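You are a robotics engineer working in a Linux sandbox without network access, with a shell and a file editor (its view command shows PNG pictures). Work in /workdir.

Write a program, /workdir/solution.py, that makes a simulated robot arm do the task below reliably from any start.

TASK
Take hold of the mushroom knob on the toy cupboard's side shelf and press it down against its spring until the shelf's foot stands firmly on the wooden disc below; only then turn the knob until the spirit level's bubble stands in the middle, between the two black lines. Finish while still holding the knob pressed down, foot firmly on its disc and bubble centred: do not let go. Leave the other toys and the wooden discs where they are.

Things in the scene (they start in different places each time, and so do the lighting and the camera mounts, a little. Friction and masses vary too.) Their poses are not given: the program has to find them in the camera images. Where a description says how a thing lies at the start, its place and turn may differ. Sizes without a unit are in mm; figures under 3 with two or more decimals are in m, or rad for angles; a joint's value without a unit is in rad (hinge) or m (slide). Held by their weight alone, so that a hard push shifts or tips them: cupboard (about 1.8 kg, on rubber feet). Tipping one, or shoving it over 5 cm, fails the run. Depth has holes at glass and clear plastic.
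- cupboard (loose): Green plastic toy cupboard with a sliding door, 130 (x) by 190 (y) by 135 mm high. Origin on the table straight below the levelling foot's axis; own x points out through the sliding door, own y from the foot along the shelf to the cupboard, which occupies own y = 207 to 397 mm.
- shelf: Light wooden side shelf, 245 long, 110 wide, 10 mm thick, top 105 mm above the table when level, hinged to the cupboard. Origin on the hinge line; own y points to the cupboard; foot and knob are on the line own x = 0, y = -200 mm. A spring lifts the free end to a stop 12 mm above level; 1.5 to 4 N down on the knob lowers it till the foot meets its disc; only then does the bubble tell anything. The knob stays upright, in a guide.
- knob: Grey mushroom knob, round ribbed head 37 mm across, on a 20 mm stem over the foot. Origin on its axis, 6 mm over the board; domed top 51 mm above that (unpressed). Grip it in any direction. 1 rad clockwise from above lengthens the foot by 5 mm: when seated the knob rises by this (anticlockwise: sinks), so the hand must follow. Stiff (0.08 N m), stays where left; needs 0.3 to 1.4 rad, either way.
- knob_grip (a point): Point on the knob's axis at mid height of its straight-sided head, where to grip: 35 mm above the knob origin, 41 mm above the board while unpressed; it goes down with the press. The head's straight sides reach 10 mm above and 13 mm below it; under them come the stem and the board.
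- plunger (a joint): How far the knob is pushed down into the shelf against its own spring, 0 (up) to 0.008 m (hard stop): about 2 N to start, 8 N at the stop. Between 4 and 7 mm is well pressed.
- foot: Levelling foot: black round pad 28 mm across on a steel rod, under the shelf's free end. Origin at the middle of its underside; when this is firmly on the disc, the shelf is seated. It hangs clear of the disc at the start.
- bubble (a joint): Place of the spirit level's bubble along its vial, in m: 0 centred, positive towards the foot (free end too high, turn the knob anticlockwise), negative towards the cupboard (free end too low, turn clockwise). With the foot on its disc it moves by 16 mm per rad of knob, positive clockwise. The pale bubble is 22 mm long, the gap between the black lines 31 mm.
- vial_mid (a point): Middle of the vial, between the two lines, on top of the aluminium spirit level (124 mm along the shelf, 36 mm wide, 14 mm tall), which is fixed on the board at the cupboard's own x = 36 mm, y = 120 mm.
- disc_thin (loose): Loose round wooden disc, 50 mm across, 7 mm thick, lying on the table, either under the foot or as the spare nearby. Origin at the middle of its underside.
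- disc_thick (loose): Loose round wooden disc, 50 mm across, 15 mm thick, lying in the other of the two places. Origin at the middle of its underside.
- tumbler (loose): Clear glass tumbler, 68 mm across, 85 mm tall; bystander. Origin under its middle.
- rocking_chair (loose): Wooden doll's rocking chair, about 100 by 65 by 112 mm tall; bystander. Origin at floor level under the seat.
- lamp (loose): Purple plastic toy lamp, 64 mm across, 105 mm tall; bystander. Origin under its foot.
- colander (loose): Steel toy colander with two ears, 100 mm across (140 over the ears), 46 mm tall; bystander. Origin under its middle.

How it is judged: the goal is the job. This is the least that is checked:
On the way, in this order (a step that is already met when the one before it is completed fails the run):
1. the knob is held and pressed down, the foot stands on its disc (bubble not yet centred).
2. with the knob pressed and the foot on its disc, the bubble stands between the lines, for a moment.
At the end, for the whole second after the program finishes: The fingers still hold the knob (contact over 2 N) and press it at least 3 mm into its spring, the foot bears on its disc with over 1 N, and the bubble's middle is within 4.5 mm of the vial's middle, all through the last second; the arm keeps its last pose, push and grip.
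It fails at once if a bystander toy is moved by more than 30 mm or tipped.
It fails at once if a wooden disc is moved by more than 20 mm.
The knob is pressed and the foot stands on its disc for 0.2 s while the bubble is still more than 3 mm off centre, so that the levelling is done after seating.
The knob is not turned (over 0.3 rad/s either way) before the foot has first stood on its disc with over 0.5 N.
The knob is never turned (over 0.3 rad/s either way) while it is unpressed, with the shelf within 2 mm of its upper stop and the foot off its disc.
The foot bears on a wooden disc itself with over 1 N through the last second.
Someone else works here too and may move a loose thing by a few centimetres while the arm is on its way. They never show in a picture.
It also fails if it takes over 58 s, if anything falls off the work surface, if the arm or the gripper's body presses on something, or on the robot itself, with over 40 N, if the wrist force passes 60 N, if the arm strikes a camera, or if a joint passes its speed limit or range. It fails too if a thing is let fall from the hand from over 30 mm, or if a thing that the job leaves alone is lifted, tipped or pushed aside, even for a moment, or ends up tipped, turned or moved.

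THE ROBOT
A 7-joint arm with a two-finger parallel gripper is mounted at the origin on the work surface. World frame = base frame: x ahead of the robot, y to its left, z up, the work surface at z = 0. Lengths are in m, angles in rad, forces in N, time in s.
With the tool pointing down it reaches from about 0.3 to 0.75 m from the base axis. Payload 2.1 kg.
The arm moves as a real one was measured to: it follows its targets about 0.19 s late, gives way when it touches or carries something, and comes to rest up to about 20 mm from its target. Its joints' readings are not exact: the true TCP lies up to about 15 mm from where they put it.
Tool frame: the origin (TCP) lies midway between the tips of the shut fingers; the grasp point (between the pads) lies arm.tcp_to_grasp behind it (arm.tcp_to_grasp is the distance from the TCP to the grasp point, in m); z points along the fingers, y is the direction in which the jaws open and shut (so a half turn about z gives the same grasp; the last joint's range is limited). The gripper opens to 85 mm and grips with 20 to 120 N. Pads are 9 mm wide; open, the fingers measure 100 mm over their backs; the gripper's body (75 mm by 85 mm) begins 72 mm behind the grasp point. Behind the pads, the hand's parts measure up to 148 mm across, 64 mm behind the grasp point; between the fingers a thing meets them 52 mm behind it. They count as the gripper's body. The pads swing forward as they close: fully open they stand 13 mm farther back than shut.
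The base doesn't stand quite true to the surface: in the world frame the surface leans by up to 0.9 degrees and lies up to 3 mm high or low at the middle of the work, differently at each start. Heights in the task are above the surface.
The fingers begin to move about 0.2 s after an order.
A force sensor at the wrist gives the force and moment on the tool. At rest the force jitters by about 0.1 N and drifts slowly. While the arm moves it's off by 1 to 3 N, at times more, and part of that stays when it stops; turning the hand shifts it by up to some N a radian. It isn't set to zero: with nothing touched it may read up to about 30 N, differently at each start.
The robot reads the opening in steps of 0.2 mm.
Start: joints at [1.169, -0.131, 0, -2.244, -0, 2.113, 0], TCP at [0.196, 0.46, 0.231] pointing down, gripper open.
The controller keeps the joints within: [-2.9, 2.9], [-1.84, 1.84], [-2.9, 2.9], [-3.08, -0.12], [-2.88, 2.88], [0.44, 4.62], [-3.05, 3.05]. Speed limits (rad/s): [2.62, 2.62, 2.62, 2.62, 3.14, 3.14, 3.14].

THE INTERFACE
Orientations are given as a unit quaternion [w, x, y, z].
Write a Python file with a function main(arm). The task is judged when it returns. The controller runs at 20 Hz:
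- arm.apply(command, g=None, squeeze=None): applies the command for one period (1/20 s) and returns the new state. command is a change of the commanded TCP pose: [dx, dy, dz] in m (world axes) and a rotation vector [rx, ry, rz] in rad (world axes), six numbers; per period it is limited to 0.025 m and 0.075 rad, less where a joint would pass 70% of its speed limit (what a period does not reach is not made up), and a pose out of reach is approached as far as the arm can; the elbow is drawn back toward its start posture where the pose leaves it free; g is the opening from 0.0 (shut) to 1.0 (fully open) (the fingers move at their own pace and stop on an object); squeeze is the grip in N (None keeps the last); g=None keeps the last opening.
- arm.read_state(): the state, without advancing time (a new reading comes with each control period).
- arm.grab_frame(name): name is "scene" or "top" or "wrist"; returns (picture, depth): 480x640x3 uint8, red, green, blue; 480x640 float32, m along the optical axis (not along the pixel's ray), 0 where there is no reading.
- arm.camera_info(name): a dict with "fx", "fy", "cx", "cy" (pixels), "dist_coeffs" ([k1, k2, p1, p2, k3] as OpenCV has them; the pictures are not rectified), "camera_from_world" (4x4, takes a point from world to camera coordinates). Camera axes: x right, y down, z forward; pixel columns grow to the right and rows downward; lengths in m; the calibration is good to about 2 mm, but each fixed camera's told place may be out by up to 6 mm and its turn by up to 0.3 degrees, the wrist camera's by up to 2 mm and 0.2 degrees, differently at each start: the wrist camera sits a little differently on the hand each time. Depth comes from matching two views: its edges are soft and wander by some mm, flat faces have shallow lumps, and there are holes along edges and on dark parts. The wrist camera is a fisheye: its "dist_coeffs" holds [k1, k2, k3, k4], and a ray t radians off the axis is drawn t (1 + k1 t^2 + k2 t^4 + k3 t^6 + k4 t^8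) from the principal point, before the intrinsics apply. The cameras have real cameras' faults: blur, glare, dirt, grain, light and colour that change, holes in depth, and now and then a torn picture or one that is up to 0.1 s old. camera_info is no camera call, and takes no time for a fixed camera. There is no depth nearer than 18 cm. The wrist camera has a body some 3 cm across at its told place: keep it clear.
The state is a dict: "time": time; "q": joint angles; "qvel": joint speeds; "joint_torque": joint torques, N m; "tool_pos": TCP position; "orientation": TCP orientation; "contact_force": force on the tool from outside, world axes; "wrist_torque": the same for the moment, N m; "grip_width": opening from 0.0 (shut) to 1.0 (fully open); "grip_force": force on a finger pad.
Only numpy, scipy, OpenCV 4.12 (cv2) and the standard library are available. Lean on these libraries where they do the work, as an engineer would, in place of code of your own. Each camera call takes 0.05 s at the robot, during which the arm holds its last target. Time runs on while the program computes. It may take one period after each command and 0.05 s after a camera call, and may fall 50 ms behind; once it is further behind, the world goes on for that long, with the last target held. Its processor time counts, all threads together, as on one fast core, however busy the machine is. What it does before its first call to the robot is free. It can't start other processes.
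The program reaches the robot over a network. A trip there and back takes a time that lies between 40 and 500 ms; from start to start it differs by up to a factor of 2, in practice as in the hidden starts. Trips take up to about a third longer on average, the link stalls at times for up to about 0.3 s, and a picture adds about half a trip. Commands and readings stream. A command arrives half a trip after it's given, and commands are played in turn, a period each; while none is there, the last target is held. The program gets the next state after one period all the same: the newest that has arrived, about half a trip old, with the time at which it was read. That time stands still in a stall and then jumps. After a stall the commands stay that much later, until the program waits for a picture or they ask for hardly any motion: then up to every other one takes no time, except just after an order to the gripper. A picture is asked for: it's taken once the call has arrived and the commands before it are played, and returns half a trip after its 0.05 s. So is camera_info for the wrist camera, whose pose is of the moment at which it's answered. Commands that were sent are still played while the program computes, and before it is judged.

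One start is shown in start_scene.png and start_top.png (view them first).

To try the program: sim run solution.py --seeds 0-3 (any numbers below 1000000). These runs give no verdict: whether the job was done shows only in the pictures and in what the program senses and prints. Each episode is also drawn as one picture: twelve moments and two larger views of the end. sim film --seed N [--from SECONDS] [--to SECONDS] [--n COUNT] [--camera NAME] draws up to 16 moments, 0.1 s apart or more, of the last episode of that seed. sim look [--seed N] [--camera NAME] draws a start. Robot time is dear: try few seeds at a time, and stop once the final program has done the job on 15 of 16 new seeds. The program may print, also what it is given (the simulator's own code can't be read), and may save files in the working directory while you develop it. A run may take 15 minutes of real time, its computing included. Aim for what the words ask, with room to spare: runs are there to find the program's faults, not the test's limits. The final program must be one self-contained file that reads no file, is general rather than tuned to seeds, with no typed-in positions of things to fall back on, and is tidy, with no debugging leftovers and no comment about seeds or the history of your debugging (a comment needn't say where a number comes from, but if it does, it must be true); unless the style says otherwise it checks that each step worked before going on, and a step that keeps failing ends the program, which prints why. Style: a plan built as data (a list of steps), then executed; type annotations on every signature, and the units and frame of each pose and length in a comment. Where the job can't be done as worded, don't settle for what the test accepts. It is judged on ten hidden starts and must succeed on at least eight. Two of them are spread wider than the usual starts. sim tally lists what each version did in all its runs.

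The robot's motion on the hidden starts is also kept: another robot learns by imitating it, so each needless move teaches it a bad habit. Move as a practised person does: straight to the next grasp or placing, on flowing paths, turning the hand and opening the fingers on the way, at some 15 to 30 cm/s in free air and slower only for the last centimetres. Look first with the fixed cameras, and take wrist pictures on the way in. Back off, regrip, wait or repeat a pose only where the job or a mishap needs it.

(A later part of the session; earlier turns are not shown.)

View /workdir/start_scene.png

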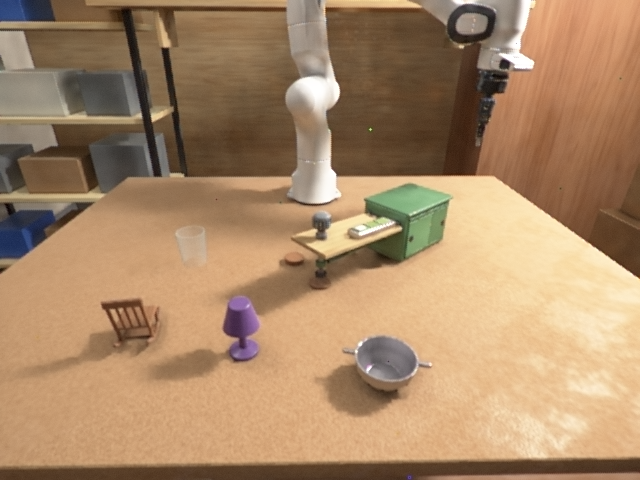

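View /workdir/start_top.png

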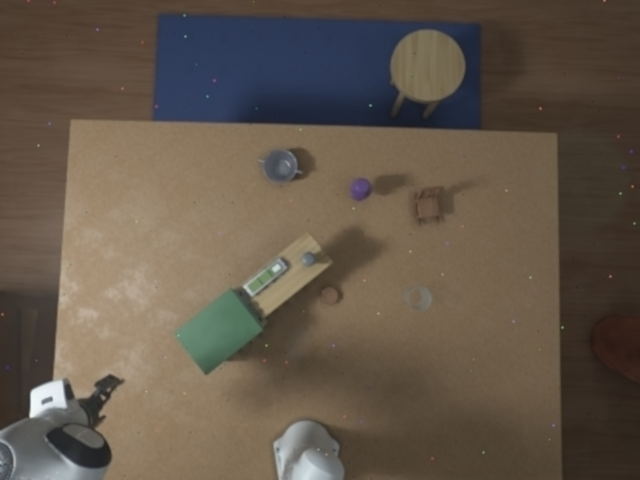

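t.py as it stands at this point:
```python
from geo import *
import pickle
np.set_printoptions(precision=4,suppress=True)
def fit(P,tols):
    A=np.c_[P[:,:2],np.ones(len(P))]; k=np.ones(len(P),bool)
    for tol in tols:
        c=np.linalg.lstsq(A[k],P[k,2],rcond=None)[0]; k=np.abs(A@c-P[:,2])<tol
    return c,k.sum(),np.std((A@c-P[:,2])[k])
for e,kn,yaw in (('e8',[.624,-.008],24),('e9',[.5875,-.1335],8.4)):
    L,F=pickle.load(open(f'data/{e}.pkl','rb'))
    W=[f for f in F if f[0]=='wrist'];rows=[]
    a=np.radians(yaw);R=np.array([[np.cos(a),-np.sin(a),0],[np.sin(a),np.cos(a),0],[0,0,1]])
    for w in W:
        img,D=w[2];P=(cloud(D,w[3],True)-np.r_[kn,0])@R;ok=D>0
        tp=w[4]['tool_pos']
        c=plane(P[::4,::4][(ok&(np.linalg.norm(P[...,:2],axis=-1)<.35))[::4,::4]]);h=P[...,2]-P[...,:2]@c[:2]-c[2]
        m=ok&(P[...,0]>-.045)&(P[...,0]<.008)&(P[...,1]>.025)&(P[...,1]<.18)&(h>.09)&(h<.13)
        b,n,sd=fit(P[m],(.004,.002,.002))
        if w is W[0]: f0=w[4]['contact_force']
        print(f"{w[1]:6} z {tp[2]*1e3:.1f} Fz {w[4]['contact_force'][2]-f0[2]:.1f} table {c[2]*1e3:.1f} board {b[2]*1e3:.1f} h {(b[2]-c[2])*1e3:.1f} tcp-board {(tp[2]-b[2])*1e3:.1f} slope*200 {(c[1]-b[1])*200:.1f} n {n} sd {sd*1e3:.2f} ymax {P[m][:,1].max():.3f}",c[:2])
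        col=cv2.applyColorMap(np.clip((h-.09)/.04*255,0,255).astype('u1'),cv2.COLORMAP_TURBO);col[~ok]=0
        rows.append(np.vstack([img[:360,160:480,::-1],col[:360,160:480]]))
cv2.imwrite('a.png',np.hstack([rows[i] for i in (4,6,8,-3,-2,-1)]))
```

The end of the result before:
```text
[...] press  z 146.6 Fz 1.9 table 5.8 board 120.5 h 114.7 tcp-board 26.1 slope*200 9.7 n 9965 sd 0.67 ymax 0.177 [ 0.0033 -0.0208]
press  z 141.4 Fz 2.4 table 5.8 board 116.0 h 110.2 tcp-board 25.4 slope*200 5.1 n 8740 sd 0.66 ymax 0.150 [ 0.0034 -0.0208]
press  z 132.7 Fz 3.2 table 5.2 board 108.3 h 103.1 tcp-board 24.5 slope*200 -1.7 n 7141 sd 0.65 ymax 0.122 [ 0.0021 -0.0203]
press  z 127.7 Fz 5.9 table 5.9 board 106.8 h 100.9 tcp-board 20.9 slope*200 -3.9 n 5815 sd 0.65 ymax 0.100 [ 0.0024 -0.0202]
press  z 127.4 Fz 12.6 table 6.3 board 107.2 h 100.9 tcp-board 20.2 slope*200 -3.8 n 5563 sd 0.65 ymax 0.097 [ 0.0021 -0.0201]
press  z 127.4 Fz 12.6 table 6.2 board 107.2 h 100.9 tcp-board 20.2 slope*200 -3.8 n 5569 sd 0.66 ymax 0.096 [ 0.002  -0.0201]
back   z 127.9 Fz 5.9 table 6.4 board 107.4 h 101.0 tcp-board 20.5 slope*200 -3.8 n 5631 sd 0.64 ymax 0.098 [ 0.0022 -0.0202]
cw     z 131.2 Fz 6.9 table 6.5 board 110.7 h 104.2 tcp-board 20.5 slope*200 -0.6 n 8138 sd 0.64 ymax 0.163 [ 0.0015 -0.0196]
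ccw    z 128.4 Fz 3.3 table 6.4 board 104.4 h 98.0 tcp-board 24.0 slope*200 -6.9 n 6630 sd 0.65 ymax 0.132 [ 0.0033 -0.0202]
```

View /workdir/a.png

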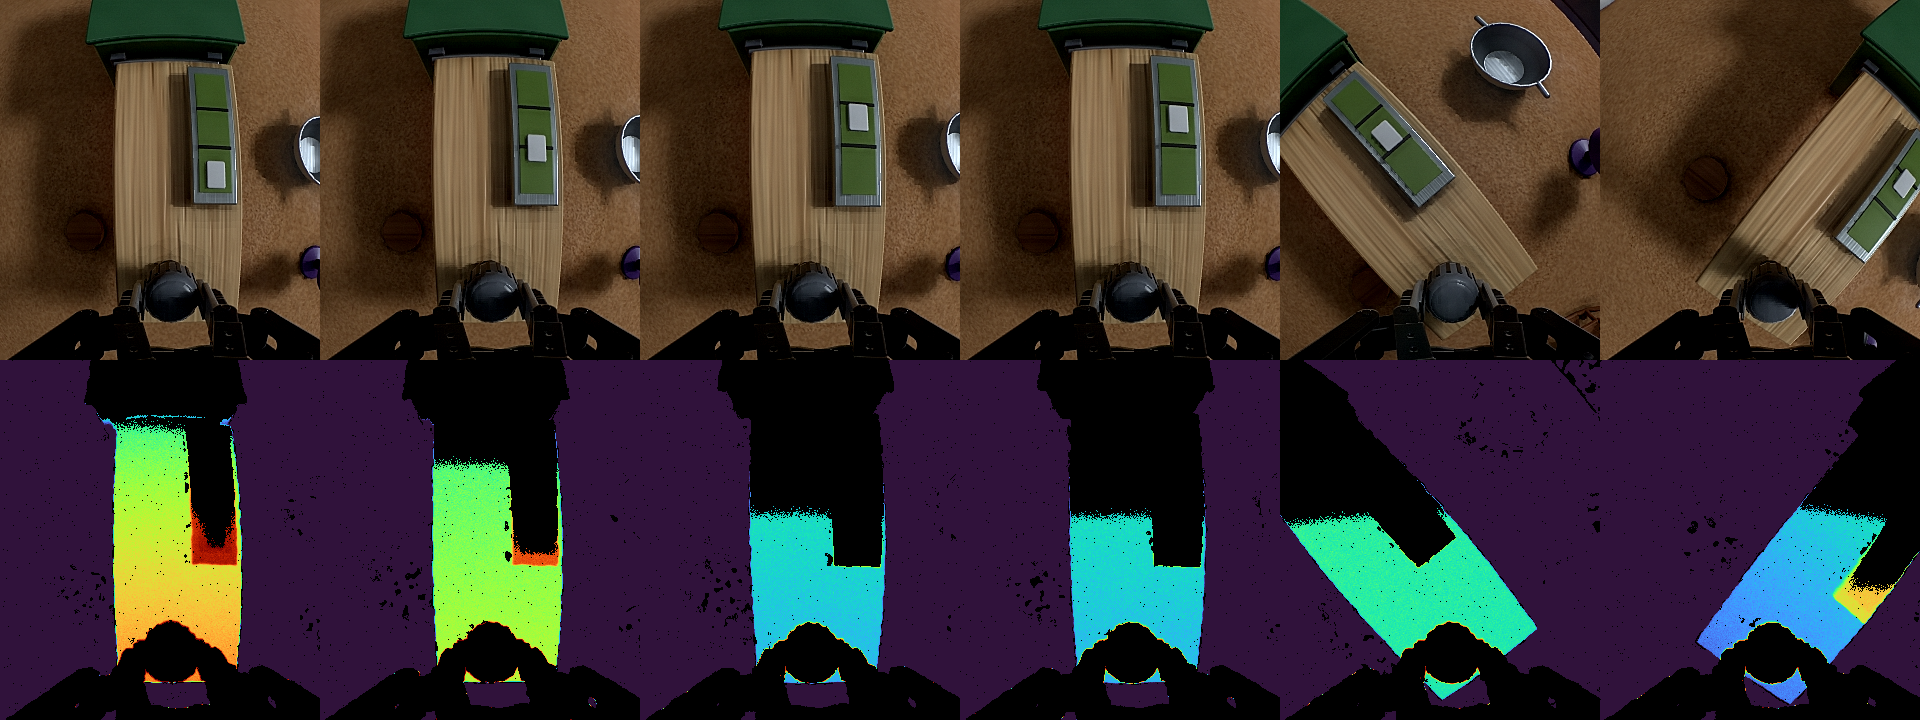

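```bash
cd /workdir; cat >> t.py <<'E'
strips=[]
for e,kn,yaw in (('e8',[.624,-.008],24),('e9',[.5875,-.1335],8.4)):
    L,F=pickle.load(open(f'data/{e}.pkl','rb'))
    W=[f for f in F if f[0]=='wrist'];row=[]
    a=np.radians(yaw);R=np.array([[np.cos(a),-np.sin(a),0],[np.sin(a),np.cos(a),0],[0,0,1]])
    for w in [W[i] for i in (1,4,5,6,8,-3,-2,-1)]:
        img,D=w[2];I=w[3];P=(cloud(D,w[3],True)-np.r_[kn,0])@R;ok=D>0
        c=plane(P[::4,::4][(ok&(np.linalg.norm(P[...,:2],axis=-1)<.35))[::4,::4]]);h=P[...,2]-P[...,:2]@c[:2]-c[2]
        m=ok&(P[...,0]>-.045)&(P[...,0]<.008)&(P[...,1]>.025)&(P[...,1]<.18)&(h>.09)&(h<.13)
        b,n,sd=fit(P[m],(.004,.002,.002))
        x,y=np.meshgrid(.036+np.arange(-30,30,.25)*1e-3,.12+np.arange(-70,70,.25)*1e-3)
        Q=np.dstack([x,y,b[0]*x+b[1]*y+b[2]+.014])@R.T+np.r_[kn,0]
        T=I['camera_from_world'];Q=Q@T[:3,:3].T+T[:3,3]
        K=np.array([[I['fx'],0,I['cx']],[0,I['fy'],I['cy']],[0,0,1]])
        uv=cv2.fisheye.distortPoints((Q[...,:2]/Q[...,2:]).reshape(-1,1,2),K,I['dist_coeffs']).reshape(*x.shape,2).astype('f4')
        s=cv2.remap(img,uv,None,cv2.INTER_LINEAR)[...,::-1].copy();s[280,:20]=(0,0,255);s[:20,120]=(0,0,255);row.append(s)
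    strips.append(np.hstack(row))
cv2.imwrite('a.png',np.vstack(strips))
E
python3 t.py >/dev/null
```

View /workdir/a.png

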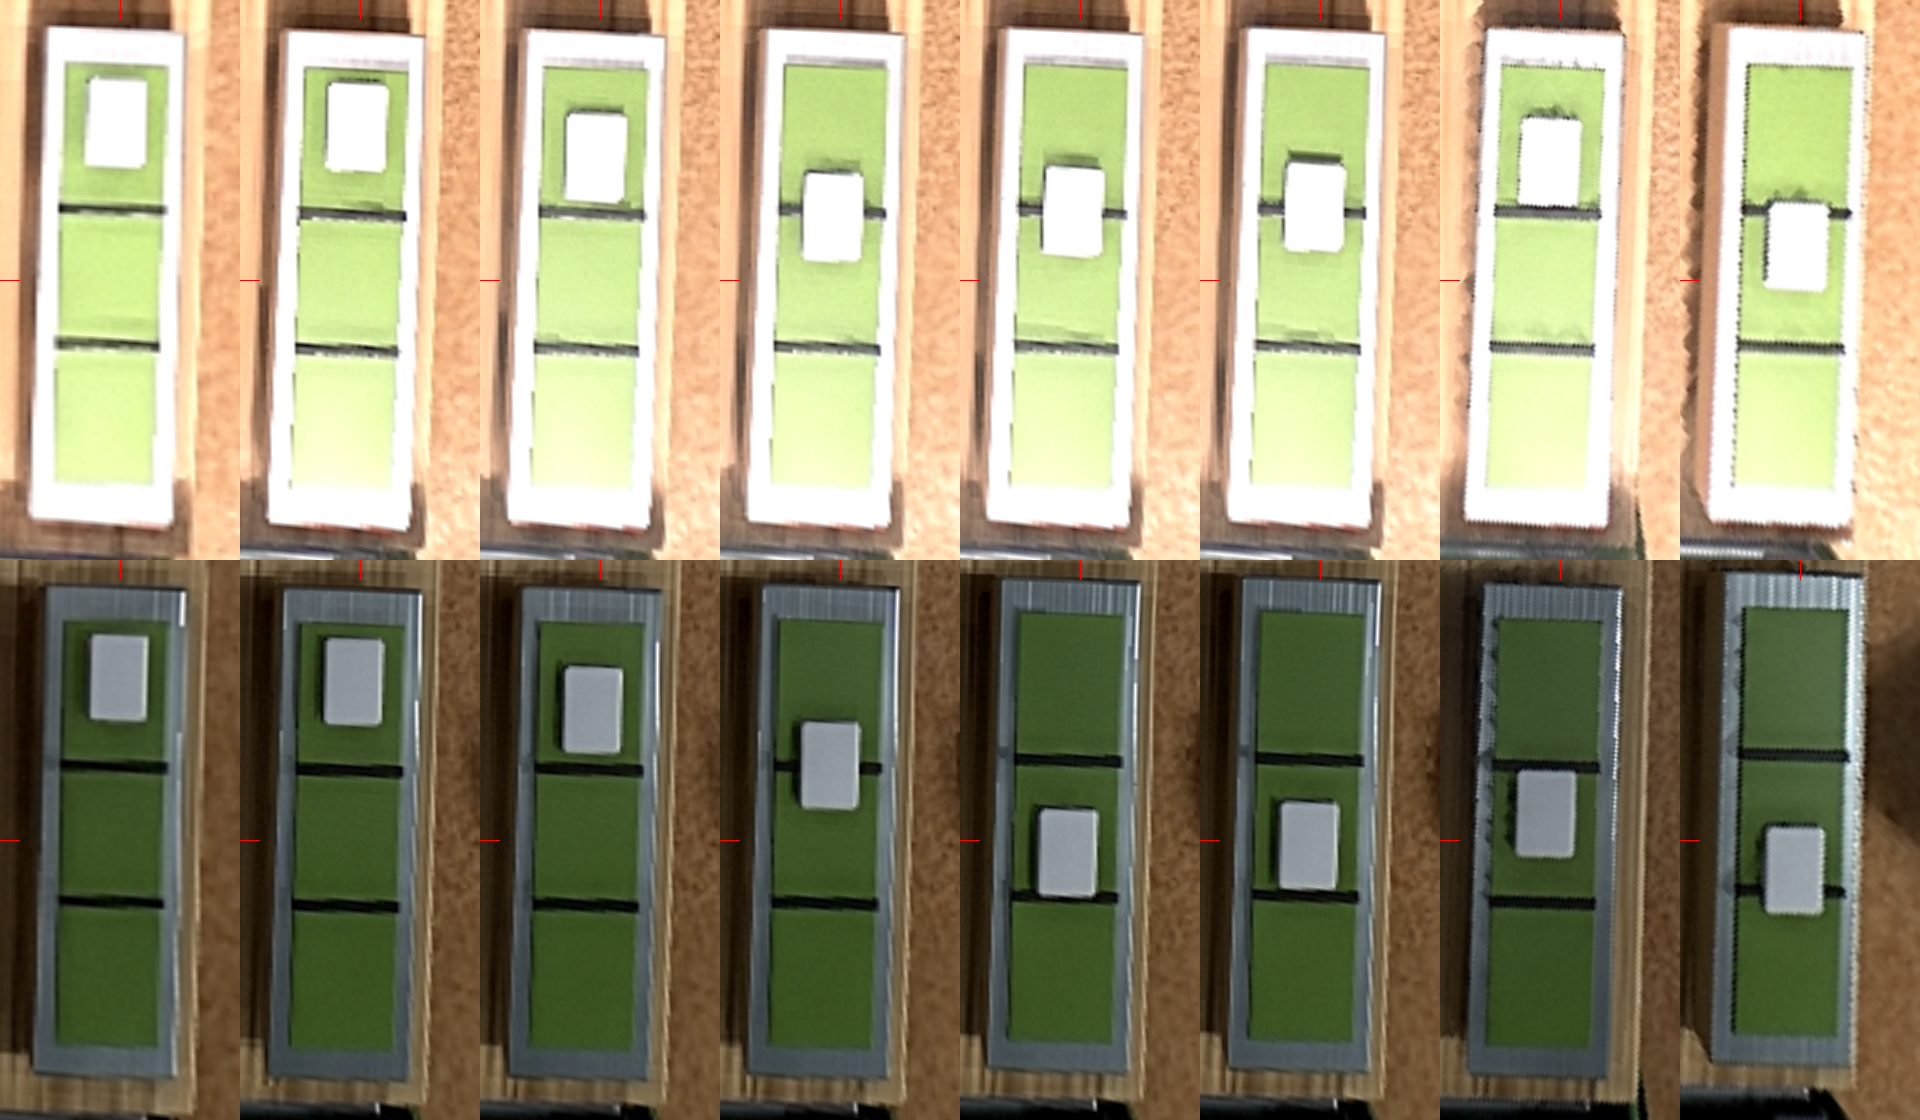

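```bash
cd /workdir; cat > t2.py <<'E'
exec(open('t.py').read().split("for e,kn")[0])
def read(s):
    s=s.astype('f4')
    blue=cv2.GaussianBlur(s[...,2],(0,0),1.5)
    t=np.zeros((88+24,56+24),'f4');t[12:-12,12:-12]=1
    r=cv2.matchTemplate(blue[50:-50,70:170],t,cv2.TM_CCOEFF_NORMED);_,q,_,(u,v)=cv2.minMaxLoc(r)
    u+=70+39.5;v+=50+55.5
    g=s[:,int(u)-44:int(u)+45,1];p=np.minimum(g[:,:10].mean(1),g[:,-10:].mean(1));p=(g[:,:10].mean(1)+g[:,-10:].mean(1))
    p=ndimage.gaussian_filter1d(p,2)
    a=190+np.argmin(p[190:240]);b=320+np.argmin(p[320:370])
    return ((a+b)/2-v)/4,(b-a)/4,q
for e,kn,yaw in (('e8',[.624,-.008],25.5),('e9',[.5875,-.1335],9.7)):
    L,F=pickle.load(open(f'data/{e}.pkl','rb'))
    W=[f for f in F if f[0]=='wrist'];row=[]
    a=np.radians(yaw);R=np.array([[np.cos(a),-np.sin(a),0],[np.sin(a),np.cos(a),0],[0,0,1]])
    for w in W:
        img,D=w[2];I=w[3];P=(cloud(D,w[3],True)-np.r_[kn,0])@R;ok=D>0
        c=plane(P[::4,::4][(ok&(np.linalg.norm(P[...,:2],axis=-1)<.35))[::4,::4]]);h=P[...,2]-P[...,:2]@c[:2]-c[2]
        m=ok&(P[...,0]>-.045)&(P[...,0]<.008)&(P[...,1]>.025)&(P[...,1]<.18)&(h>.09)&(h<.13)
        b,n,sd=fit(P[m],(.004,.002,.002))
        x,y=np.meshgrid(.036+np.arange(-30,30,.25)*1e-3,.12+np.arange(-70,70,.25)*1e-3)
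        Q=np.dstack([x,y,b[0]*x+b[1]*y+b[2]+.014])@R.T+np.r_[kn,0]
        T=I['camera_from_world'];Q=Q@T[:3,:3].T+T[:3,3]
        K=np.array([[I['fx'],0,I['cx']],[0,I['fy'],I['cy']],[0,0,1]])
        uv=cv2.fisheye.distortPoints((Q[...,:2]/Q[...,2:]).reshape(-1,1,2),K,I['dist_coeffs']).reshape(*x.shape,2).astype('f4')
        s=cv2.remap(img,uv,None,cv2.INTER_LINEAR);r=read(s);hh=(b[2]-c[2])*1e3-105
        print(f"{w[4]['time']:.1f} {w[1]:6} Fz {w[4]['contact_force'][2]-W[0][4]['contact_force'][2]:.1f} h {hh:.1f} b {r[0]:.1f} off {r[0]-3.2*hh:.1f} gap {r[1]} q {r[2]:.2f} roll {b[0]-c[0]:.4f}")
E
python3 t2.py
```

```text
4.0 go     Fz 0.0 h 11.8 b 38.4 off 0.7 gap 34.0 q 0.89 roll 0.0016
5.3 go     Fz 0.0 h 11.7 b 38.2 off 0.8 gap 33.75 q 0.94 roll 0.0018
7.7 near   Fz -0.0 h 11.7 b 38.4 off 0.9 gap 33.5 q 0.93 roll -0.0000
11.5 servo  Fz -0.3 h 11.8 b 38.4 off 0.5 gap 34.0 q 0.95 roll 0.0002
13.3 close  Fz 0.0 h 11.8 b 38.4 off 0.7 gap 34.0 q 0.95 roll 0.0002
15.0 press  Fz 1.9 h 9.3 b 30.5 off 0.8 gap 33.75 q 0.94 roll -0.0000
16.6 press  Fz 3.0 h 4.7 b 15.1 off 0.0 gap 34.0 q 0.94 roll 0.0003
18.2 press  Fz 5.7 h 4.6 b 14.9 off 0.1 gap 34.0 q 0.94 roll -0.0004
19.8 press  Fz 11.9 h 4.6 b 16.4 off 1.6 gap 34.0 q 0.94 roll 0.0004
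20.6 press  Fz 12.4 h 4.6 b 16.6 off 2.0 gap 34.0 q 0.93 roll 0.0007
24.4 back   Fz 5.3 h 4.7 b 17.5 off 2.6 gap 33.75 q 0.92 roll 0.0009
27.2 cw     Fz 5.8 h 8.0 b 29.4 off 3.8 gap 34.0 q 0.91 roll -0.0017
31.1 ccw    Fz 2.8 h 1.5 b 7.8 off 2.8 gap 33.75 q 0.93 roll 0.0026
4.0 go     Fz 0.0 h 12.0 b 39.0 off 0.5 gap 33.75 q 0.85 roll 0.0008
5.3 go     Fz 0.2 h 12.1 b 39.2 off 0.5 gap 34.25 q 0.95 roll 0.0002
7.8 near   Fz 0.2 h 12.0 b 39.0 off 0.6 gap 33.75 q 0.95 roll 0.0003
11.6 servo  Fz -0.0 h 12.1 b 38.9 off 0.2 gap 34.0 q 0.95 roll -0.0008
13.4 close  Fz -0.0 h 12.1 b 39.0 off 0.4 gap 34.25 q 0.95 roll -0.0004
15.2 press  Fz 1.9 h 9.7 b 31.8 off 0.6 gap 33.75 q 0.95 roll -0.0000
16.8 press  Fz 2.4 h 5.2 b 17.2 off 0.5 gap 34.25 q 0.95 roll 0.0004
18.4 press  Fz 3.2 h -1.9 b -0.6 off 5.5 gap 34.0 q 0.95 roll 0.0002
20.0 press  Fz 5.9 h -4.1 b -6.4 off 6.8 gap 34.0 q 0.95 roll -0.0009
21.5 press  Fz 12.6 h -4.1 b -5.6 off 7.4 gap 34.0 q 0.95 roll 0.0015
22.3 press  Fz 12.6 h -4.1 b -5.5 off 7.6 gap 33.75 q 0.95 roll 0.0003
25.7 back   Fz 5.9 h -4.0 b -4.5 off 8.4 gap 34.25 q 0.95 roll 0.0002
28.5 cw     Fz 6.9 h -0.8 b 5.0 off 7.5 gap 34.25 q 0.95 roll -0.0024
32.2 ccw    Fz 3.3 h -7.0 b -12.1 off 10.2 gap 34.0 q 0.95 roll 0.0019
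```

```bash
cd /workdir; cat > solution.py <<'E'
"""Seat the toy cupboard's shelf by its knob, then level it by the spirit level.

Units: m, rad, N, s.  Frames:
  world  the robot's base frame, as the joint readings give it;
  tool   origin at the TCP, z along the fingers, y across the jaws;
  own    the cupboard's: origin on the table under the knob, y along the shelf
         to the cupboard, z up along the knob's axis.
A pose is a 4x4 matrix named a_from_b, taking points from frame b to frame a.
"""
from __future__ import annotations

from collections import deque
from dataclasses import dataclass, field
from typing import Any, Callable

import cv2
import numpy as np
from scipy import ndimage
from scipy.spatial.transform import Rotation

Array = np.ndarray

# The cupboard (lengths in m, own frame).
CUPBOARD_TOP = 0.135        # height of its roof
CUPBOARD_MID_Y = 0.302      # middle of its roof
HINGE_Y = 0.200             # the shelf's hinge line
BOARD_LEVEL = 0.105         # height of the board's top when level
BOARD_RAISED = 0.117        # the same, at the knob, against the upper stop
KNOB_TOP = 0.174            # height of the untouched knob's top
KNOB_WIDTH = 0.037
VIAL_MID = (0.036, 0.120)   # x, y of the vial's middle
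VIAL_RISE = 0.014           # the vial's height over the board
BUBBLE_SIZE = (0.014, 0.022)  # across and along the vial
LINE_PITCH = 0.034          # from the middle of one black line to the other's
SCREW_LEAD = 0.005          # m the knob rises per rad clockwise
BUBBLE_GAIN = 0.016         # m the bubble moves per rad clockwise

# The robot.
PERIOD = 0.05               # s
LAG_PERIODS = 6             # from a command until the readings show it
FULL_OPENING = 0.085        # m
WRIST_JOINT_LIMIT = 3.05    # rad, last joint
FRICTION_BAND = 0.008       # m the target must rise before a pressing arm gives way upward

# How the job is done.
HOVER_HEIGHT = KNOB_TOP + 0.035      # m, TCP over the table for the close look
GRIP_HEIGHT = BOARD_RAISED + 0.026   # m, TCP over the table: pads span the knob's head
TRAVEL_SPEED = 0.28         # m/s, cruising
TRAVEL_TURN_RATE = 1.35     # rad/s, cruising
KNOB_TURN_RATE = 0.6        # rad/s, cruising
LARGEST_TURN = 1.5          # rad of the last joint kept free for the knob, either way
SQUEEZE = 35.0              # N
PRESS_DEPTH = 0.0053        # m into the knob's spring
PRESS_RANGE = (0.0043, 0.0070)  # m, accepted as well pressed
PRESS_FORCE = 5.3           # N, about what PRESS_DEPTH takes
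FORCE_LIMIT = 20.0          # N, more than any part of the job needs
BUBBLE_TOLERANCE = 0.0015   # m


class StepFailed(Exception):
    """A step did not reach its goal; the message says why."""


def require(condition: bool, complaint: str) -> None:
    if not condition:
        raise StepFailed(complaint)


# ------------------------------------------------------------------ geometry

def make_pose(rotation: Array, origin: Array) -> Array:
    """Pose from a 3x3 rotation and an origin (m), both in the outer frame."""
    pose = np.eye(4)
    pose[:3, :3], pose[:3, 3] = rotation, origin
    return pose


def transform(a_from_b: Array, points: Array) -> Array:
    """Points (..., 3) in m, from frame b to frame a."""
    return points @ a_from_b[:3, :3].T + a_from_b[:3, 3]


def yaw_pose(yaw: float, x: float = 0.0, y: float = 0.0) -> Array:
    """Pose turned by yaw (rad) about z and shifted by x, y (m, outer frame)."""
    return make_pose(Rotation.from_euler("z", yaw).as_matrix(), np.array([x, y, 0.0]))


def wrap(angle: float) -> float:
    return (angle + np.pi) % (2 * np.pi) - np.pi


def rotation_between(start: Array, end: Array) -> Array:
    """Rotation vector (rad, outer axes) that turns pose start into pose end."""
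    return Rotation.from_matrix(end[:3, :3] @ start[:3, :3].T).as_rotvec()


def ease(duration: float, ramp: float = 0.25) -> Array:
    """Shares of a move, one per period: smooth ramps at both ends, cruising between.

    ramp is the part of the duration (s) that each ramp takes.
    """
    count = max(2, round(duration / PERIOD))
    phase = (np.arange(count) + 0.5) / count
    speed = np.sin(np.pi / 2 * np.minimum(np.minimum(phase, 1 - phase) / ramp, 1)) ** 2
    return speed / speed.sum()


# ---------------------------------------------------------------- perception

class Lens:
    """A camera's intrinsics, and the rays of a grid of every stride-th pixel."""

    def __init__(self, info: dict[str, Any], fisheye: bool, stride: int) -> None:
        self.matrix = np.array([[info["fx"], 0, info["cx"]], [0, info["fy"], info["cy"]], [0, 0, 1]])
        self.distortion = np.asarray(info["dist_coeffs"], float)
        self.model = cv2.fisheye if fisheye else cv2
        self.grid = np.s_[::stride, ::stride]
        pixels = np.dstack(np.meshgrid(np.arange(0.0, 640, stride), np.arange(0.0, 480, stride)))
        flat = self.model.undistortPoints(pixels.reshape(-1, 1, 2), self.matrix, self.distortion)
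        self.rays = np.dstack([flat.reshape(pixels.shape), np.ones(pixels.shape[:2])])

    def project(self, points: Array) -> Array:
        """Pixels (..., 2) of points (..., 3) in m, camera frame."""
        pixels, _ = self.model.projectPoints(
            points.reshape(-1, 1, 3), np.zeros(3), np.zeros(3), self.matrix, self.distortion)
        return pixels.reshape(*points.shape[:-1], 2).astype(np.float32)


@dataclass
class View:
    picture: Array              # RGB
    depth: Array                # m along the optical axis, 0 for no reading
    lens: Lens
    world_from_camera: Array

    def cloud(self, frame_from_world: Array) -> Array:
        """Points (rows, columns, 3) in m in the given frame; NaN where depth is missing."""
        depth = self.depth[self.lens.grid]
        points = self.lens.rays * np.where(depth > 0, depth, np.nan)[..., None]
        return transform(frame_from_world @ self.world_from_camera, points)


def settle_on_table(view: View, world_from_frame: Array, radius: float) -> Array:
    """The frame, tilted and lifted onto the table seen within radius (m) of its origin."""
    points = view.cloud(np.linalg.inv(world_from_frame))[::2, ::2].reshape(-1, 3)
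    points = points[(np.abs(points[:, 2]) < 0.04) & (np.hypot(points[:, 0], points[:, 1]) < radius)]
    design = np.column_stack([points[:, :2], np.ones(len(points))])
    inliers = np.ones(len(points), bool)
    for tolerance in (0.010, 0.005, 0.004):  # m
        require(inliers.sum() > 300, "too little of the table is in view")
        plane = np.linalg.lstsq(design[inliers], points[inliers, 2], rcond=None)[0]
        inliers = np.abs(design @ plane - points[:, 2]) < tolerance
    tilt = Rotation.from_rotvec([plane[1], -plane[0], 0.0]).as_matrix()
    return world_from_frame @ make_pose(tilt, np.array([0.0, 0.0, plane[2]]))


def largest_patch(mask: Array, least: int, name: str) -> Array:
    """The largest connected part of an image mask, which must have `least` pixels."""
    labels, _ = ndimage.label(mask)
    sizes = np.bincount(labels[mask], minlength=1)
    require(sizes.max() >= least, f"{name} is not in view")
    return labels == sizes.argmax()


def outline_centre(points: Array) -> Array:
    """Middle x, y (m) of the points' convex outline, which holes in the depth do not shift."""
    moments = cv2.moments(cv2.convexHull((points[:, :2] * 1000).astype(np.float32)))
    require(moments["m00"] > 0, "an outline has no area")
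    return np.array([moments["m10"], moments["m01"]]) / moments["m00"] / 1000


def locate_from_above(view: View) -> Array:
    """world_from_own, from the green roof and the knob in the top camera's view."""
    world_from_table = settle_on_table(view, np.eye(4), radius=0.9)
    points = view.cloud(np.linalg.inv(world_from_table))
    height = points[..., 2]
    colour = view.picture[view.lens.grid]
    green = colour[..., 1] > colour[..., 0]
    roof = largest_patch(green & (np.abs(height - CUPBOARD_TOP) < 0.010), 200, "the cupboard")
    roof_mid = outline_centre(points[roof])
    in_reach = np.abs(np.linalg.norm(points[..., :2] - roof_mid, axis=-1) - CUPBOARD_MID_Y) < 0.035
    knob = largest_patch(in_reach & (np.abs(height - KNOB_TOP) < 0.020), 10, "the knob")
    knob_mid = outline_centre(points[knob])
    along = roof_mid - knob_mid
    return world_from_table @ yaw_pose(np.arctan2(-along[0], along[1]), *knob_mid)


def locate_from_close(view: View, guess: Array) -> Array:
    """world_from_own, refined from a guess by the knob and the board in a wrist view."""
    world_from_guess = settle_on_table(view, guess, radius=0.35)
    points = view.cloud(np.linalg.inv(world_from_guess))
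    height = points[..., 2]
    nearby = np.hypot(points[..., 0], points[..., 1]) < 0.11
    head = largest_patch(nearby & (np.abs(height - KNOB_TOP) < 0.015), 80, "the knob")
    cap = head & (height > np.percentile(height[head], 75) - 0.0035)
    knob_mid = outline_centre(points[cap])

    distance = np.linalg.norm(points[..., :2] - knob_mid, axis=-1)
    shelf = (np.abs(height - BOARD_RAISED) < 0.020) & (distance > 0.09) & (distance < 0.18)
    along = outline_centre(points[largest_patch(shelf, 300, "the shelf")]) - knob_mid
    return world_from_guess @ yaw_pose(np.arctan2(-along[0], along[1]), *knob_mid)


def board_height(view: View, world_from_own: Array) -> float:
    """Height (m, own frame) of the board's top at the knob's axis."""
    x, y, z = view.cloud(np.linalg.inv(world_from_own)).reshape(-1, 3).T
    beside_level = (x < 0.008) | (y < 0.045)
    bare = (np.abs(x) < 0.047) & (y > -0.038) & (y < 0.11) & beside_level & (np.hypot(x, y) > 0.025)
    bare &= np.abs(z - BOARD_LEVEL) < 0.018
    require(bare.sum() > 60, "too little of the board is in view")
    return BOARD_LEVEL + float(np.median((z[bare] - BOARD_LEVEL) * HINGE_Y / (HINGE_Y - y[bare])))


def read_bubble(view: View, world_from_own: Array, board: float) -> float:
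    """The bubble's place (m, positive towards the foot); board is board_height's result."""
    cell = 0.0005  # m per pixel of the rectified strip, whose rows run along own y
    x, y = np.meshgrid(VIAL_MID[0] + np.arange(-40, 41) * cell, VIAL_MID[1] + np.arange(-110, 111) * cell)
    z = BOARD_LEVEL + (board - BOARD_LEVEL) * (1 - y / HINGE_Y) + VIAL_RISE
    camera_from_own = np.linalg.inv(view.world_from_camera) @ world_from_own
    pixels = view.lens.project(transform(camera_from_own, np.dstack([x, y, z])))
    strip = cv2.remap(view.picture, pixels, None, cv2.INTER_LINEAR).astype(np.float32)

    # The pale bubble stands out from the green liquid most in the blue channel.
    width, length = (round(size / cell) for size in BUBBLE_SIZE)
    template = np.pad(np.ones((length, width), np.float32), 6)
    scores = cv2.matchTemplate(strip[..., 2], template, cv2.TM_CCOEFF_NORMED)
    _, score, _, (left, top) = cv2.minMaxLoc(scores)
    require(score > 0.6, "the bubble is not in view")
    row, column = top + (template.shape[0] - 1) / 2, left + template.shape[1] // 2

    # The black lines show on both sides of the bubble, wherever it stands.
    margins = np.abs(np.abs(np.arange(strip.shape[1]) - column) * cell - 0.010) < 0.0013
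    brightness = ndimage.gaussian_filter1d(np.log(strip[:, margins, 1].mean(axis=1) + 5), 1.5)
    darkness = ndimage.grey_closing(brightness, 17) - brightness
    pitch = round(LINE_PITCH / cell)
    pairs = np.sqrt(darkness[:-pitch] * darkness[pitch:])
    middles = np.arange(len(pairs)) + pitch / 2
    pairs[np.abs(middles - len(strip) // 2) * cell > 0.010] = 0
    require(pairs.max() > 0.1, "the vial's lines are not in view")
    return float((middles[pairs.argmax()] - row) * cell)


# --------------------------------------------------------------------- robot

class Robot:
    """The arm with its cameras and the force felt since the last tare."""

    def __init__(self, arm: Any) -> None:
        self.arm = arm
        self.wrist_info = arm.camera_info("wrist")
        self.state = arm.read_state()
        self.wrist_lens = Lens(self.wrist_info, fisheye=True, stride=2)
        self.tool_from_camera = np.linalg.inv(self.wrist_info["camera_from_world"] @ self.pose)
        self.aim = self.pose  # world_from_tool as commanded
        self.raw_forces = deque([self.state["contact_force"]], maxlen=4)
        self.force_zero = self.state["contact_force"]

    @property
    def pose(self) -> Array:
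        """world_from_tool as read."""
        rotation = Rotation.from_quat(self.state["orientation"], scalar_first=True)
        return make_pose(rotation.as_matrix(), self.state["tool_pos"])

    @property
    def force(self) -> Array:
        """Force on the tool (N, world axes)."""
        return self.state["contact_force"] - self.force_zero

    @property
    def opening(self) -> float:
        """Gap between the pads (m)."""
        return self.state["grip_width"] * FULL_OPENING

    def tare(self) -> None:
        self.force_zero = np.mean(self.raw_forces, axis=0)

    def step(self, shift: Array = np.zeros(3), turn: Array = np.zeros(3), grip: float | None = None) -> None:
        """One period: move the target by shift (m) and turn (rad), both in world axes."""
        self.state = self.arm.apply(np.concatenate([shift, turn]), grip, None if grip is None else SQUEEZE)
        self.aim = make_pose(Rotation.from_rotvec(turn).as_matrix() @ self.aim[:3, :3], self.aim[:3, 3] + shift)
        self.raw_forces.append(self.state["contact_force"])

    def hold(self, duration: float) -> None:
        for _ in range(round(duration / PERIOD)):
            self.step()

    def fixed_view(self, name: str) -> View:
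        info = self.arm.camera_info(name)
        picture, depth = self.arm.grab_frame(name)
        return View(picture, depth, Lens(info, fisheye=False, stride=2), np.linalg.inv(info["camera_from_world"]))

    def wrist_view(self) -> View:
        picture, depth = self.arm.grab_frame("wrist")
        self.state = self.arm.read_state()
        return View(picture, depth, self.wrist_lens, self.pose @ self.tool_from_camera)


# ----------------------------------------------------------------------- job

@dataclass
class Job:
    """What the steps share."""
    robot: Robot
    world_from_own: Array = field(default_factory=lambda: np.eye(4))
    hand_yaw: float = 0.0       # rad, own frame: where tool x points at the grip
    free_gap: float = 0.0       # m from the board up to the TCP, knob held but not pressed
    press: float = 0.0          # m the knob was pressed in at the last look
    bubble: float = 0.0         # m, the bubble's place at the last look

    def hand_pose(self, height: float) -> Array:
        """world_from_tool on the knob's axis, pointing down, the TCP height (m) over the table."""
        pointing_down = make_pose(np.diag([1.0, -1.0, -1.0]), np.array([0.0, 0.0, height]))
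        return self.world_from_own @ yaw_pose(self.hand_yaw) @ pointing_down

    def hand_in_own(self) -> Array:
        """own_from_tool as read."""
        return np.linalg.inv(self.world_from_own) @ self.robot.pose

    def hand_height_and_yaw(self) -> tuple[float, float]:
        """The TCP's height (m) and tool x's bearing (rad), own frame."""
        hand = self.hand_in_own()
        return hand[2, 3], np.arctan2(hand[1, 0], hand[0, 0])

    def look_at_shelf(self) -> tuple[View, Array, float, float]:
        """A wrist view, world_from_own for it, the board's height (m) and the TCP's over it (m)."""
        view = self.robot.wrist_view()
        world_from_own = settle_on_table(view, self.world_from_own, radius=0.35)
        board = board_height(view, world_from_own)
        hand = transform(np.linalg.inv(world_from_own), self.robot.pose[:3, 3])
        return view, world_from_own, board, hand[2] - board

    def inspect(self) -> None:
        """Measure the press and the bubble, looking again if a picture is unusable."""
        for looks_left in (2, 1, 0):
            try:
                view, world_from_own, board, gap = self.look_at_shelf()
                self.press = self.free_gap - gap
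                self.bubble = read_bubble(view, world_from_own, board)
                print(f"  press {self.press * 1e3:.1f} mm, bubble {self.bubble * 1e3:+.1f} mm, board {board*1e3:.1f}"
                      f" force {self.robot.force.round(1)} at {self.robot.state['time']:.1f} s")
                return
            except StepFailed:
                if not looks_left:
                    raise

    def check_hold(self) -> None:
        require(abs(self.robot.opening - KNOB_WIDTH) < 0.006, "the knob is not between the fingers")
        require(np.linalg.norm(self.robot.force) < FORCE_LIMIT, "the hand pushes too hard")


def find_cupboard(job: Job) -> None:
    job.world_from_own = locate_from_above(job.robot.fixed_view("top"))

    # Turn the wrist camera (on the tool's -x side) to face the vial, as far as that
    # leaves the last joint room to turn the knob either way.
    own_yaw = np.arctan2(job.world_from_own[1, 0], job.world_from_own[0, 0])
    base_yaw = np.arctan2(job.world_from_own[1, 3], job.world_from_own[0, 3])
    facing_vial = own_yaw + np.arctan2(-VIAL_MID[1], -VIAL_MID[0])
    room = WRIST_JOINT_LIMIT - LARGEST_TURN
    job.hand_yaw = base_yaw + np.clip(wrap(facing_vial - base_yaw), -room, room) - own_yaw


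def glide(robot: Robot, goal: Array) -> None:
    """Move the target in a straight line to goal (world_from_tool), turning on the way."""
    shift = goal[:3, 3] - robot.aim[:3, 3]
    turn = rotation_between(robot.aim, goal)
    cruise = max(np.linalg.norm(shift) / TRAVEL_SPEED, np.linalg.norm(turn) / TRAVEL_TURN_RATE)
    for share in ease(max(cruise / 0.75, 0.6)):
        robot.step(shift * share, turn * share, grip=1.0)


def reach_knob(job: Job) -> None:
    """Go to just over the knob and find it again with the wrist camera."""
    glide(job.robot, job.hand_pose(HOVER_HEIGHT))
    job.robot.hold(0.2)
    expected = job.world_from_own
    job.world_from_own = locate_from_close(job.robot.wrist_view(), expected)
    job.hand_yaw -= rotation_between(expected, job.world_from_own)[2]
    offset = np.linalg.norm(job.hand_in_own()[:2, 3])
    require(offset < 0.028, f"the knob lies {offset * 1e3:.0f} mm to the side of the hand")


def lower_around_knob(job: Job) -> None:
    """Bring the open fingers down round the knob, steering out the arm's own error."""
    robot = job.robot
    robot.tare()
    start, goal = robot.pose, job.hand_pose(GRIP_HEIGHT)
    shift, turn = goal[:3, 3] - start[:3, 3], rotation_between(start, goal)
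    sideways, downward = np.cumsum(ease(0.6, 0.5)), np.cumsum(ease(0.9, 0.4))
    path = deque([start] * LAG_PERIODS, maxlen=LAG_PERIODS)
    gain = 2.2 * PERIOD  # share of the tracking error made up per period
    for tick in range(round(3.5 / PERIOD)):
        across, down = sideways[min(tick, len(sideways) - 1)], downward[min(tick, len(downward) - 1)]
        wanted = make_pose(Rotation.from_rotvec(turn * across).as_matrix() @ start[:3, :3],
                           start[:3, 3] + shift * [across, across, down])
        robot.step(wanted[:3, 3] - path[-1][:3, 3] + gain * (path[0][:3, 3] - robot.pose[:3, 3]),
                   rotation_between(path[-1], wanted) + gain * rotation_between(robot.pose, path[0]))
        path.append(wanted)
        require(np.linalg.norm(robot.force) < FORCE_LIMIT / 2, "the hand met something on its way down")
        miss = robot.pose[:3, 3] - goal[:3, 3]
        if np.linalg.norm(miss[:2]) < 0.0012 and abs(miss[2]) < 0.003:
            return
    require(np.linalg.norm(miss) < 0.004, "the hand does not settle on the knob's axis")


def grip_knob(job: Job) -> None:
    robot = job.robot
    lower_around_knob(job)
    robot.step(grip=0.0)
    robot.hold(0.3)
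    robot.tare()
    for _ in range(round(1.5 / PERIOD)):
        robot.step()
        if robot.state["grip_force"] > 0.7 * SQUEEZE:
            break
    robot.hold(0.1)
    job.check_hold()
    *_, job.free_gap = job.look_at_shelf()


def let_go_and_look_again(job: Job) -> None:
    job.robot.step(grip=1.0)
    job.robot.hold(0.6)
    reach_knob(job)


def press_knob(job: Job) -> None:
    """Push down, slowing as the force nears what a good press takes."""
    robot = job.robot
    for _ in range(round(8.0 / PERIOD)):
        lacking = PRESS_FORCE - robot.force[2]
        if lacking < 0.4:
            break
        robot.step(-job.world_from_own[:3, 2] * np.clip(0.007 * lacking, 0.006, 0.025) * PERIOD)
        job.check_hold()
    robot.hold(0.2)
    job.inspect()


def work_knob(job: Job, angle: float) -> None:
    """Turn the knob by angle (rad, anticlockwise from above), steering the press to its depth."""
    robot = job.robot
    start_height, start_yaw = job.hand_height_and_yaw()
    shares = ease(max(abs(angle) / KNOB_TURN_RATE / 0.7, 0.6), 0.3) if angle else np.zeros(0)
    relief = ease(0.5, 0.5) * FRICTION_BAND if angle < -0.2 else np.zeros(0)
    for tick in range(len(shares) + round(3.0 / PERIOD)):
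        height, yaw = job.hand_height_and_yaw()
        turned = wrap(yaw - start_yaw)
        excess = job.press + (start_height - height) - SCREW_LEAD * turned - PRESS_DEPTH
        spin = angle * shares[tick] if tick < len(shares) else 0.0
        if tick >= len(shares) + LAG_PERIODS:
            if abs(excess) < 0.0005 and abs(angle - turned) < 0.04:
                return
            spin = 1.5 * PERIOD * (angle - turned)
        rise = -1.4 * SCREW_LEAD * spin + 4.0 * PERIOD * excess + (relief[tick] if tick < len(relief) else 0.0)
        robot.step(job.world_from_own[:3, 2] * rise, -robot.aim[:3, 2] * spin)
        job.check_hold()


def well_pressed(job: Job) -> bool:
    return PRESS_RANGE[0] < job.press < PRESS_RANGE[1]


def confirm_seated(job: Job) -> None:
    """A well pressed knob carries more than the shelf's spring can, so the foot bears the rest."""
    if not well_pressed(job):
        work_knob(job, 0.0)
        job.inspect()
    require(well_pressed(job), f"the knob is pressed by {job.press * 1e3:.1f} mm")


def centre_bubble(job: Job) -> None:
    work_knob(job, job.bubble / BUBBLE_GAIN if abs(job.bubble) > BUBBLE_TOLERANCE else 0.0)
    job.robot.hold(0.2)
    job.inspect()
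    require(well_pressed(job), f"the knob is pressed by {job.press * 1e3:.1f} mm")
    require(abs(job.bubble) <= BUBBLE_TOLERANCE, f"the bubble stands at {job.bubble * 1e3:+.1f} mm")


# ---------------------------------------------------------------------- plan

@dataclass(frozen=True)
class Step:
    """An action that checks its own result; `recover` runs before each further try."""
    name: str
    action: Callable[[Job], None]
    tries: int
    recover: Callable[[Job], None] | None = None


PLAN = [
    Step("find the cupboard", find_cupboard, tries=4),
    Step("reach over the knob", reach_knob, tries=4),
    Step("grip the knob", grip_knob, tries=3, recover=let_go_and_look_again),
    Step("press the knob down", press_knob, tries=2),
    Step("confirm that the foot is seated", confirm_seated, tries=3),
    Step("centre the bubble", centre_bubble, tries=5),
]


def carry_out(step: Step, job: Job) -> bool:
    for attempt in range(step.tries):
        try:
            if attempt and step.recover:
                step.recover(job)
            step.action(job)
        except StepFailed as failure:
            print(f"{step.name}, try {attempt + 1} of {step.tries}: {failure}")
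        else:
            print(f"{step.name}: done at {job.robot.state['time']:.1f} s")
            return True
    return False


def main(arm: Any) -> None:
    job = Job(Robot(arm))
    for step in PLAN:
        if not carry_out(step, job):
            print(f"Stopped: could not {step.name}.")
            return
    print("Holding the knob pressed, foot on its disc, bubble centred.")
E
cat > harness.py <<'E'

# ---- dev recorder
import pickle, os
class Rec:
    def __init__(s,arm): s.a=arm;s.L=[];s.F=[];s.tag='';s.c=np.array([.196,.46,.231,0,0,1.169]);s.I={}
    def apply(s,c,g=None,sq=None):
        st=s.a.apply(c,g,sq);s.c=s.c+c;s.L.append(dict(st,cmd=s.c[:3],cyaw=-s.c[5],tag=s.tag));return st
    def read_state(s): return s.a.read_state()
    def camera_info(s,n): s.I[n]=s.a.camera_info(n);return s.I[n]
    def grab_frame(s,n):
        f=s.a.grab_frame(n);s.F.append((n,s.tag,f,s.a.read_state()));return f
def main(arm):
    r=Rec(arm);job=Job(Robot(r));own=[]
    try:
        for step in PLAN:
            r.tag=step.action.__name__.split('_')[0].replace('grip','close')
            ok=carry_out(step,job);own.append(job.world_from_own)
            if not ok: print('STOPPED');break
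            if r.tag=='confirm' and HOLD:
                for i in range(HOLD): job.robot.hold(.4);job.inspect()
        r.tag='end'
        for i in range(ENDN): job.robot.hold(.5);job.inspect()
        job.robot.fixed_view('scene')
    finally:
        k=int(abs(own[0][0,3])*1e4) if own else 0
        pickle.dump((r.L,r.F,r.I,own,job.robot.tool_from_camera),open(f'data/r{k}.pkl','wb'));print('saved',k)
E
sed -i 's/^L,F=pickle.load(open(sys.argv\[1\],.rb.))/L,F=pickle.load(open(sys.argv[1],"rb"))[:2]/' dump.py
(cat solution.py; echo "HOLD=12;ENDN=10"; cat harness.py) > dev.py; sim run dev.py --seeds 1-2
```

```text
seed 1: ran (28.13 s)
  peaks (forces smoothed over 0.04 s; joint_speed as a share of its limit): {'wrist_N': 5.86, 'joint_speed': 0.21}
  printed:
    find the cupboard: done at 0.1 s
    reach over the knob: done at 4.0 s
    grip the knob: done at 7.7 s
      press 5.0 mm, bubble -8.8 mm, board 100.8 force [ 1.7 -1.   5.4] at 10.1 s
    press the knob down: done at 10.1 s
    confirm that the foot is seated: done at 10.1 s
      press 5.1 mm, bubble -8.8 mm, board 100.8 force [ 1.8 -0.8  5.4] at 10.8 s
      press 5.1 mm, bubble -8.8 mm, board 100.8 force [ 1.8 -1.   5.4] at 11.4 s
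      press 5.1 mm, bubble -8.8 mm, board 100.8 force [ 1.7 -1.   5.3] at 12.0 s
      press 5.1 mm, bubble -8.8 mm, board 100.8 force [ 1.8 -1.   5.6] at 12.6 s
      press 5.1 mm, bubble -8.8 mm, board 100.8 force [ 1.8 -1.   5.5] at 13.2 s
      press 5.1 mm, bubble -8.8 mm, board 100.7 force [ 1.9 -0.9  5.4] at 13.8 s
      press 5.1 mm, bubble -8.8 mm, board 100.8 force [ 1.8 -0.9  5.5] at 14.4 s
      press 5.2 mm, bubble -8.8 mm, board 100.8 force [ 1.8 -1.1  5.5] at 15.0 s
      press 5.2 mm, bubble -8.8 mm, board 100.8 force [ 1.9 -1.   5.5] at 15.7 s
      press 5.1 mm, bubble -8.8 mm, board 100.7 force [ 1.8 -1.1  5.6] at 16.3 s
      press 5.2 mm, bubble -8.8 mm, board 100.7 force [ 1.8 -0.9  5.5] at 16.9 s
      press 5.2 mm, bubble -8.8 mm, board 100.8 force [ 1.6 -0.9  5.6] at 17.5 s
      press 5.5 mm, bubble -0.8 mm, board 103.4 force [-0.5  0.1  5.5] at 19.5 s
    centre the bubble: done at 19.5 s
      press 5.5 mm, bubble -0.2 mm, board 103.4 force [-0.6  0.4  5.8] at 20.2 s
      press 5.5 mm, bubble -0.2 mm, board 103.4 force [-0.5  0.1  5.6] at 20.9 s
      press 5.6 mm, bubble -0.8 mm, board 103.5 force [-0.7  0.1  5.9] at 21.6 s
      press 5.5 mm, bubble -1.8 mm, board 103.4 force [-0.6 -0.2  5.7] at 22.3 s
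      press 5.5 mm, bubble -1.2 mm, board 103.4 force [-0.8 -0.1  5.8] at 23.0 s
      press 5.5 mm, bubble -1.2 mm, board 103.4 force [-0.7  0.1  5.8] at 23.8 s
      press 5.5 mm, bubble -1.2 mm, board 103.5 force [-0.7 -0.1  5.8] at 24.5 s
      press 5.5 mm, bubble -1.2 mm, board 103.4 force [-0.6 -0.1  5.8] at 25.2 s
      press 5.5 mm, bubble -1.2 mm, board 103.4 force [-0.7  0.1  5.7] at 25.9 s
      press 5.5 mm, bubble -1.2 mm, board 103.4 force [-0.5 -0.2  5.8] at 26.6 s
    saved 5757
seed 2: stopped at 34.13 s: the program stopped with an error, or used up its computing time (34.13 s)
  peaks (forces smoothed over 0.04 s; joint_speed as a share of its limit): {'wrist_N': 6.03, 'joint_speed': 0.23}
  printed:
    Traceback (most recent call last):
      File "/workdir/dev.py", line 548, in main
        pickle.dump((r.L,r.F,r.I,own,job.robot.tool_from_camera),open(f'data/r{k}.pkl','wb'));print('saved',k)
        ~~~~~~~~~~~^^^^^^^^^^^^^^^^^^^^^^^^^^^^^^^^^^^^^^^^^^^^^^^^^^^^^^^^^^^^^^^^^^^^^^^^^^
    OSError: [Errno 27] File too large
    find the cupboard: done at 0.1 s
    reach over the knob: done at 3.7 s
    grip the knob: done at 7.5 s
      press 5.2 mm, bubble -3.3 mm, board 101.0 force [ 1.1 -1.   5.8] at 9.9 s
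    press the knob down: done at 9.9 s
    confirm that the foot is seated: done at 9.9 s
      press 5.2 mm, bubble -3.3 mm, board 101.1 force [ 1.1 -1.   5.7] at 10.5 s
      press 5.2 mm, bubble -3.3 mm, board 101.0 force [ 1.1 -1.   5.9] at 11.1 s
      press 5.2 mm, bubble -3.3 mm, board 101.1 force [ 1.  -1.2  5.9] at 11.7 s
      press 5.2 mm, bubble -3.3 mm, board 101.1 force [ 1.1 -1.1  5.8] at 12.3 s
      press 5.2 mm, bubble -3.3 mm, board 101.0 force [ 1.1 -1.2  5.8] at 12.9 s
      press 5.2 mm, bubble -3.3 mm, board 101.1 force [ 1.2 -1.1  5.7] at 13.5 s
      press 5.2 mm, bubble -3.3 mm, board 101.0 force [ 1.1 -1.2  5.9] at 14.1 s
      press 5.2 mm, bubble -3.3 mm, board 101.1 force [ 1.1 -1.1  5.6] at 14.7 s
      press 5.2 mm, bubble -3.3 mm, board 101.1 force [ 1.1 -1.1  5.8] at 15.3 s
      press 5.2 mm, bubble -3.3 mm, board 101.1 force [ 0.8 -1.1  5.8] at 15.9 s
      press 5.2 mm, bubble -3.3 mm, board 101.0 force [ 1.2 -1.1  5.7] at 16.5 s
      press 5.2 mm, bubble -3.3 mm, board 101.1 force [ 1.1 -1.2  5.6] at 17.1 s
      press 5.4 mm, bubble +3.3 mm, board 101.9 force [-0.6 -0.2  5.8] at 18.5 s
    centre the bubble, try 1 of 5: the bubble stands at +3.3 mm
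      press 5.2 mm, bubble -3.8 mm, board 100.9 force [ 1.2 -1.4  5.7] at 22.0 s
    centre the bubble, try 2 of 5: the bubble stands at -3.8 mm
      press 5.6 mm, bubble +2.8 mm, board 101.9 force [-1.5 -0.5  6.2] at 23.5 s
    centre the bubble, try 3 of 5: the bubble stands at +2.8 mm
      press 4.8 mm, bubble -1.8 mm, board 101.3 force [-0.  -1.   5.2] at 25.2 s
    centre the bubble, try 4 of 5: the bubble stands at -1.8 mm
      press 5.3 mm, bubble +2.3 mm, board 101.6 force [-0.9 -0.9  5.7] at 26.8 s
    centre the bubble, try 5 of 5: the bubble stands at +2.3 mm
    STOPPED
      press 5.3 mm, bubble +2.3 mm, board 101.6 force [-0.7 -0.9  5.6] at 27.5 s
      press 5.3 mm, bubble +2.8 mm, board 101.7 force [-0.7 -1.   5.7] at 28.2 s
      press 5.3 mm, bubble +2.3 mm, board 101.6 force [-0.8 -0.9  5.7] at 28.9 s
      press 5.3 mm, bubble +2.3 mm, board 101.7 force [-0.8 -0.8  5.6] at 29.6 s
      press 5.2 mm, bubble +2.3 mm, board 101.6 force [-0.8 -1.1  5.9] at 30.3 s
      press 5.2 mm, bubble +2.3 mm, board 101.6 force [-0.7 -1.   5.8] at 31.1 s
      press 5.2 mm, bubble +2.3 mm, board 101.6 force [-0.7 -1.   5.8] at 31.8 s
      press 5.2 mm, bubble +2.8 mm, board 101.6 force [-0.7 -0.8  5.8] at 32.5 s
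      press 5.2 mm, bubble +2.8 mm, board 101.6 force [-0.7 -0.8  5.9] at 33.2 s
      press 5.2 mm, bubble +2.3 mm, board 101.6 force [-0.8 -1.   5.9] at 33.9 s
seed 1 drawn, picture: /workdir/pics/film_12_1.png
seed 2 drawn, picture: /workdir/pics/film_12_2.png
2 run
```

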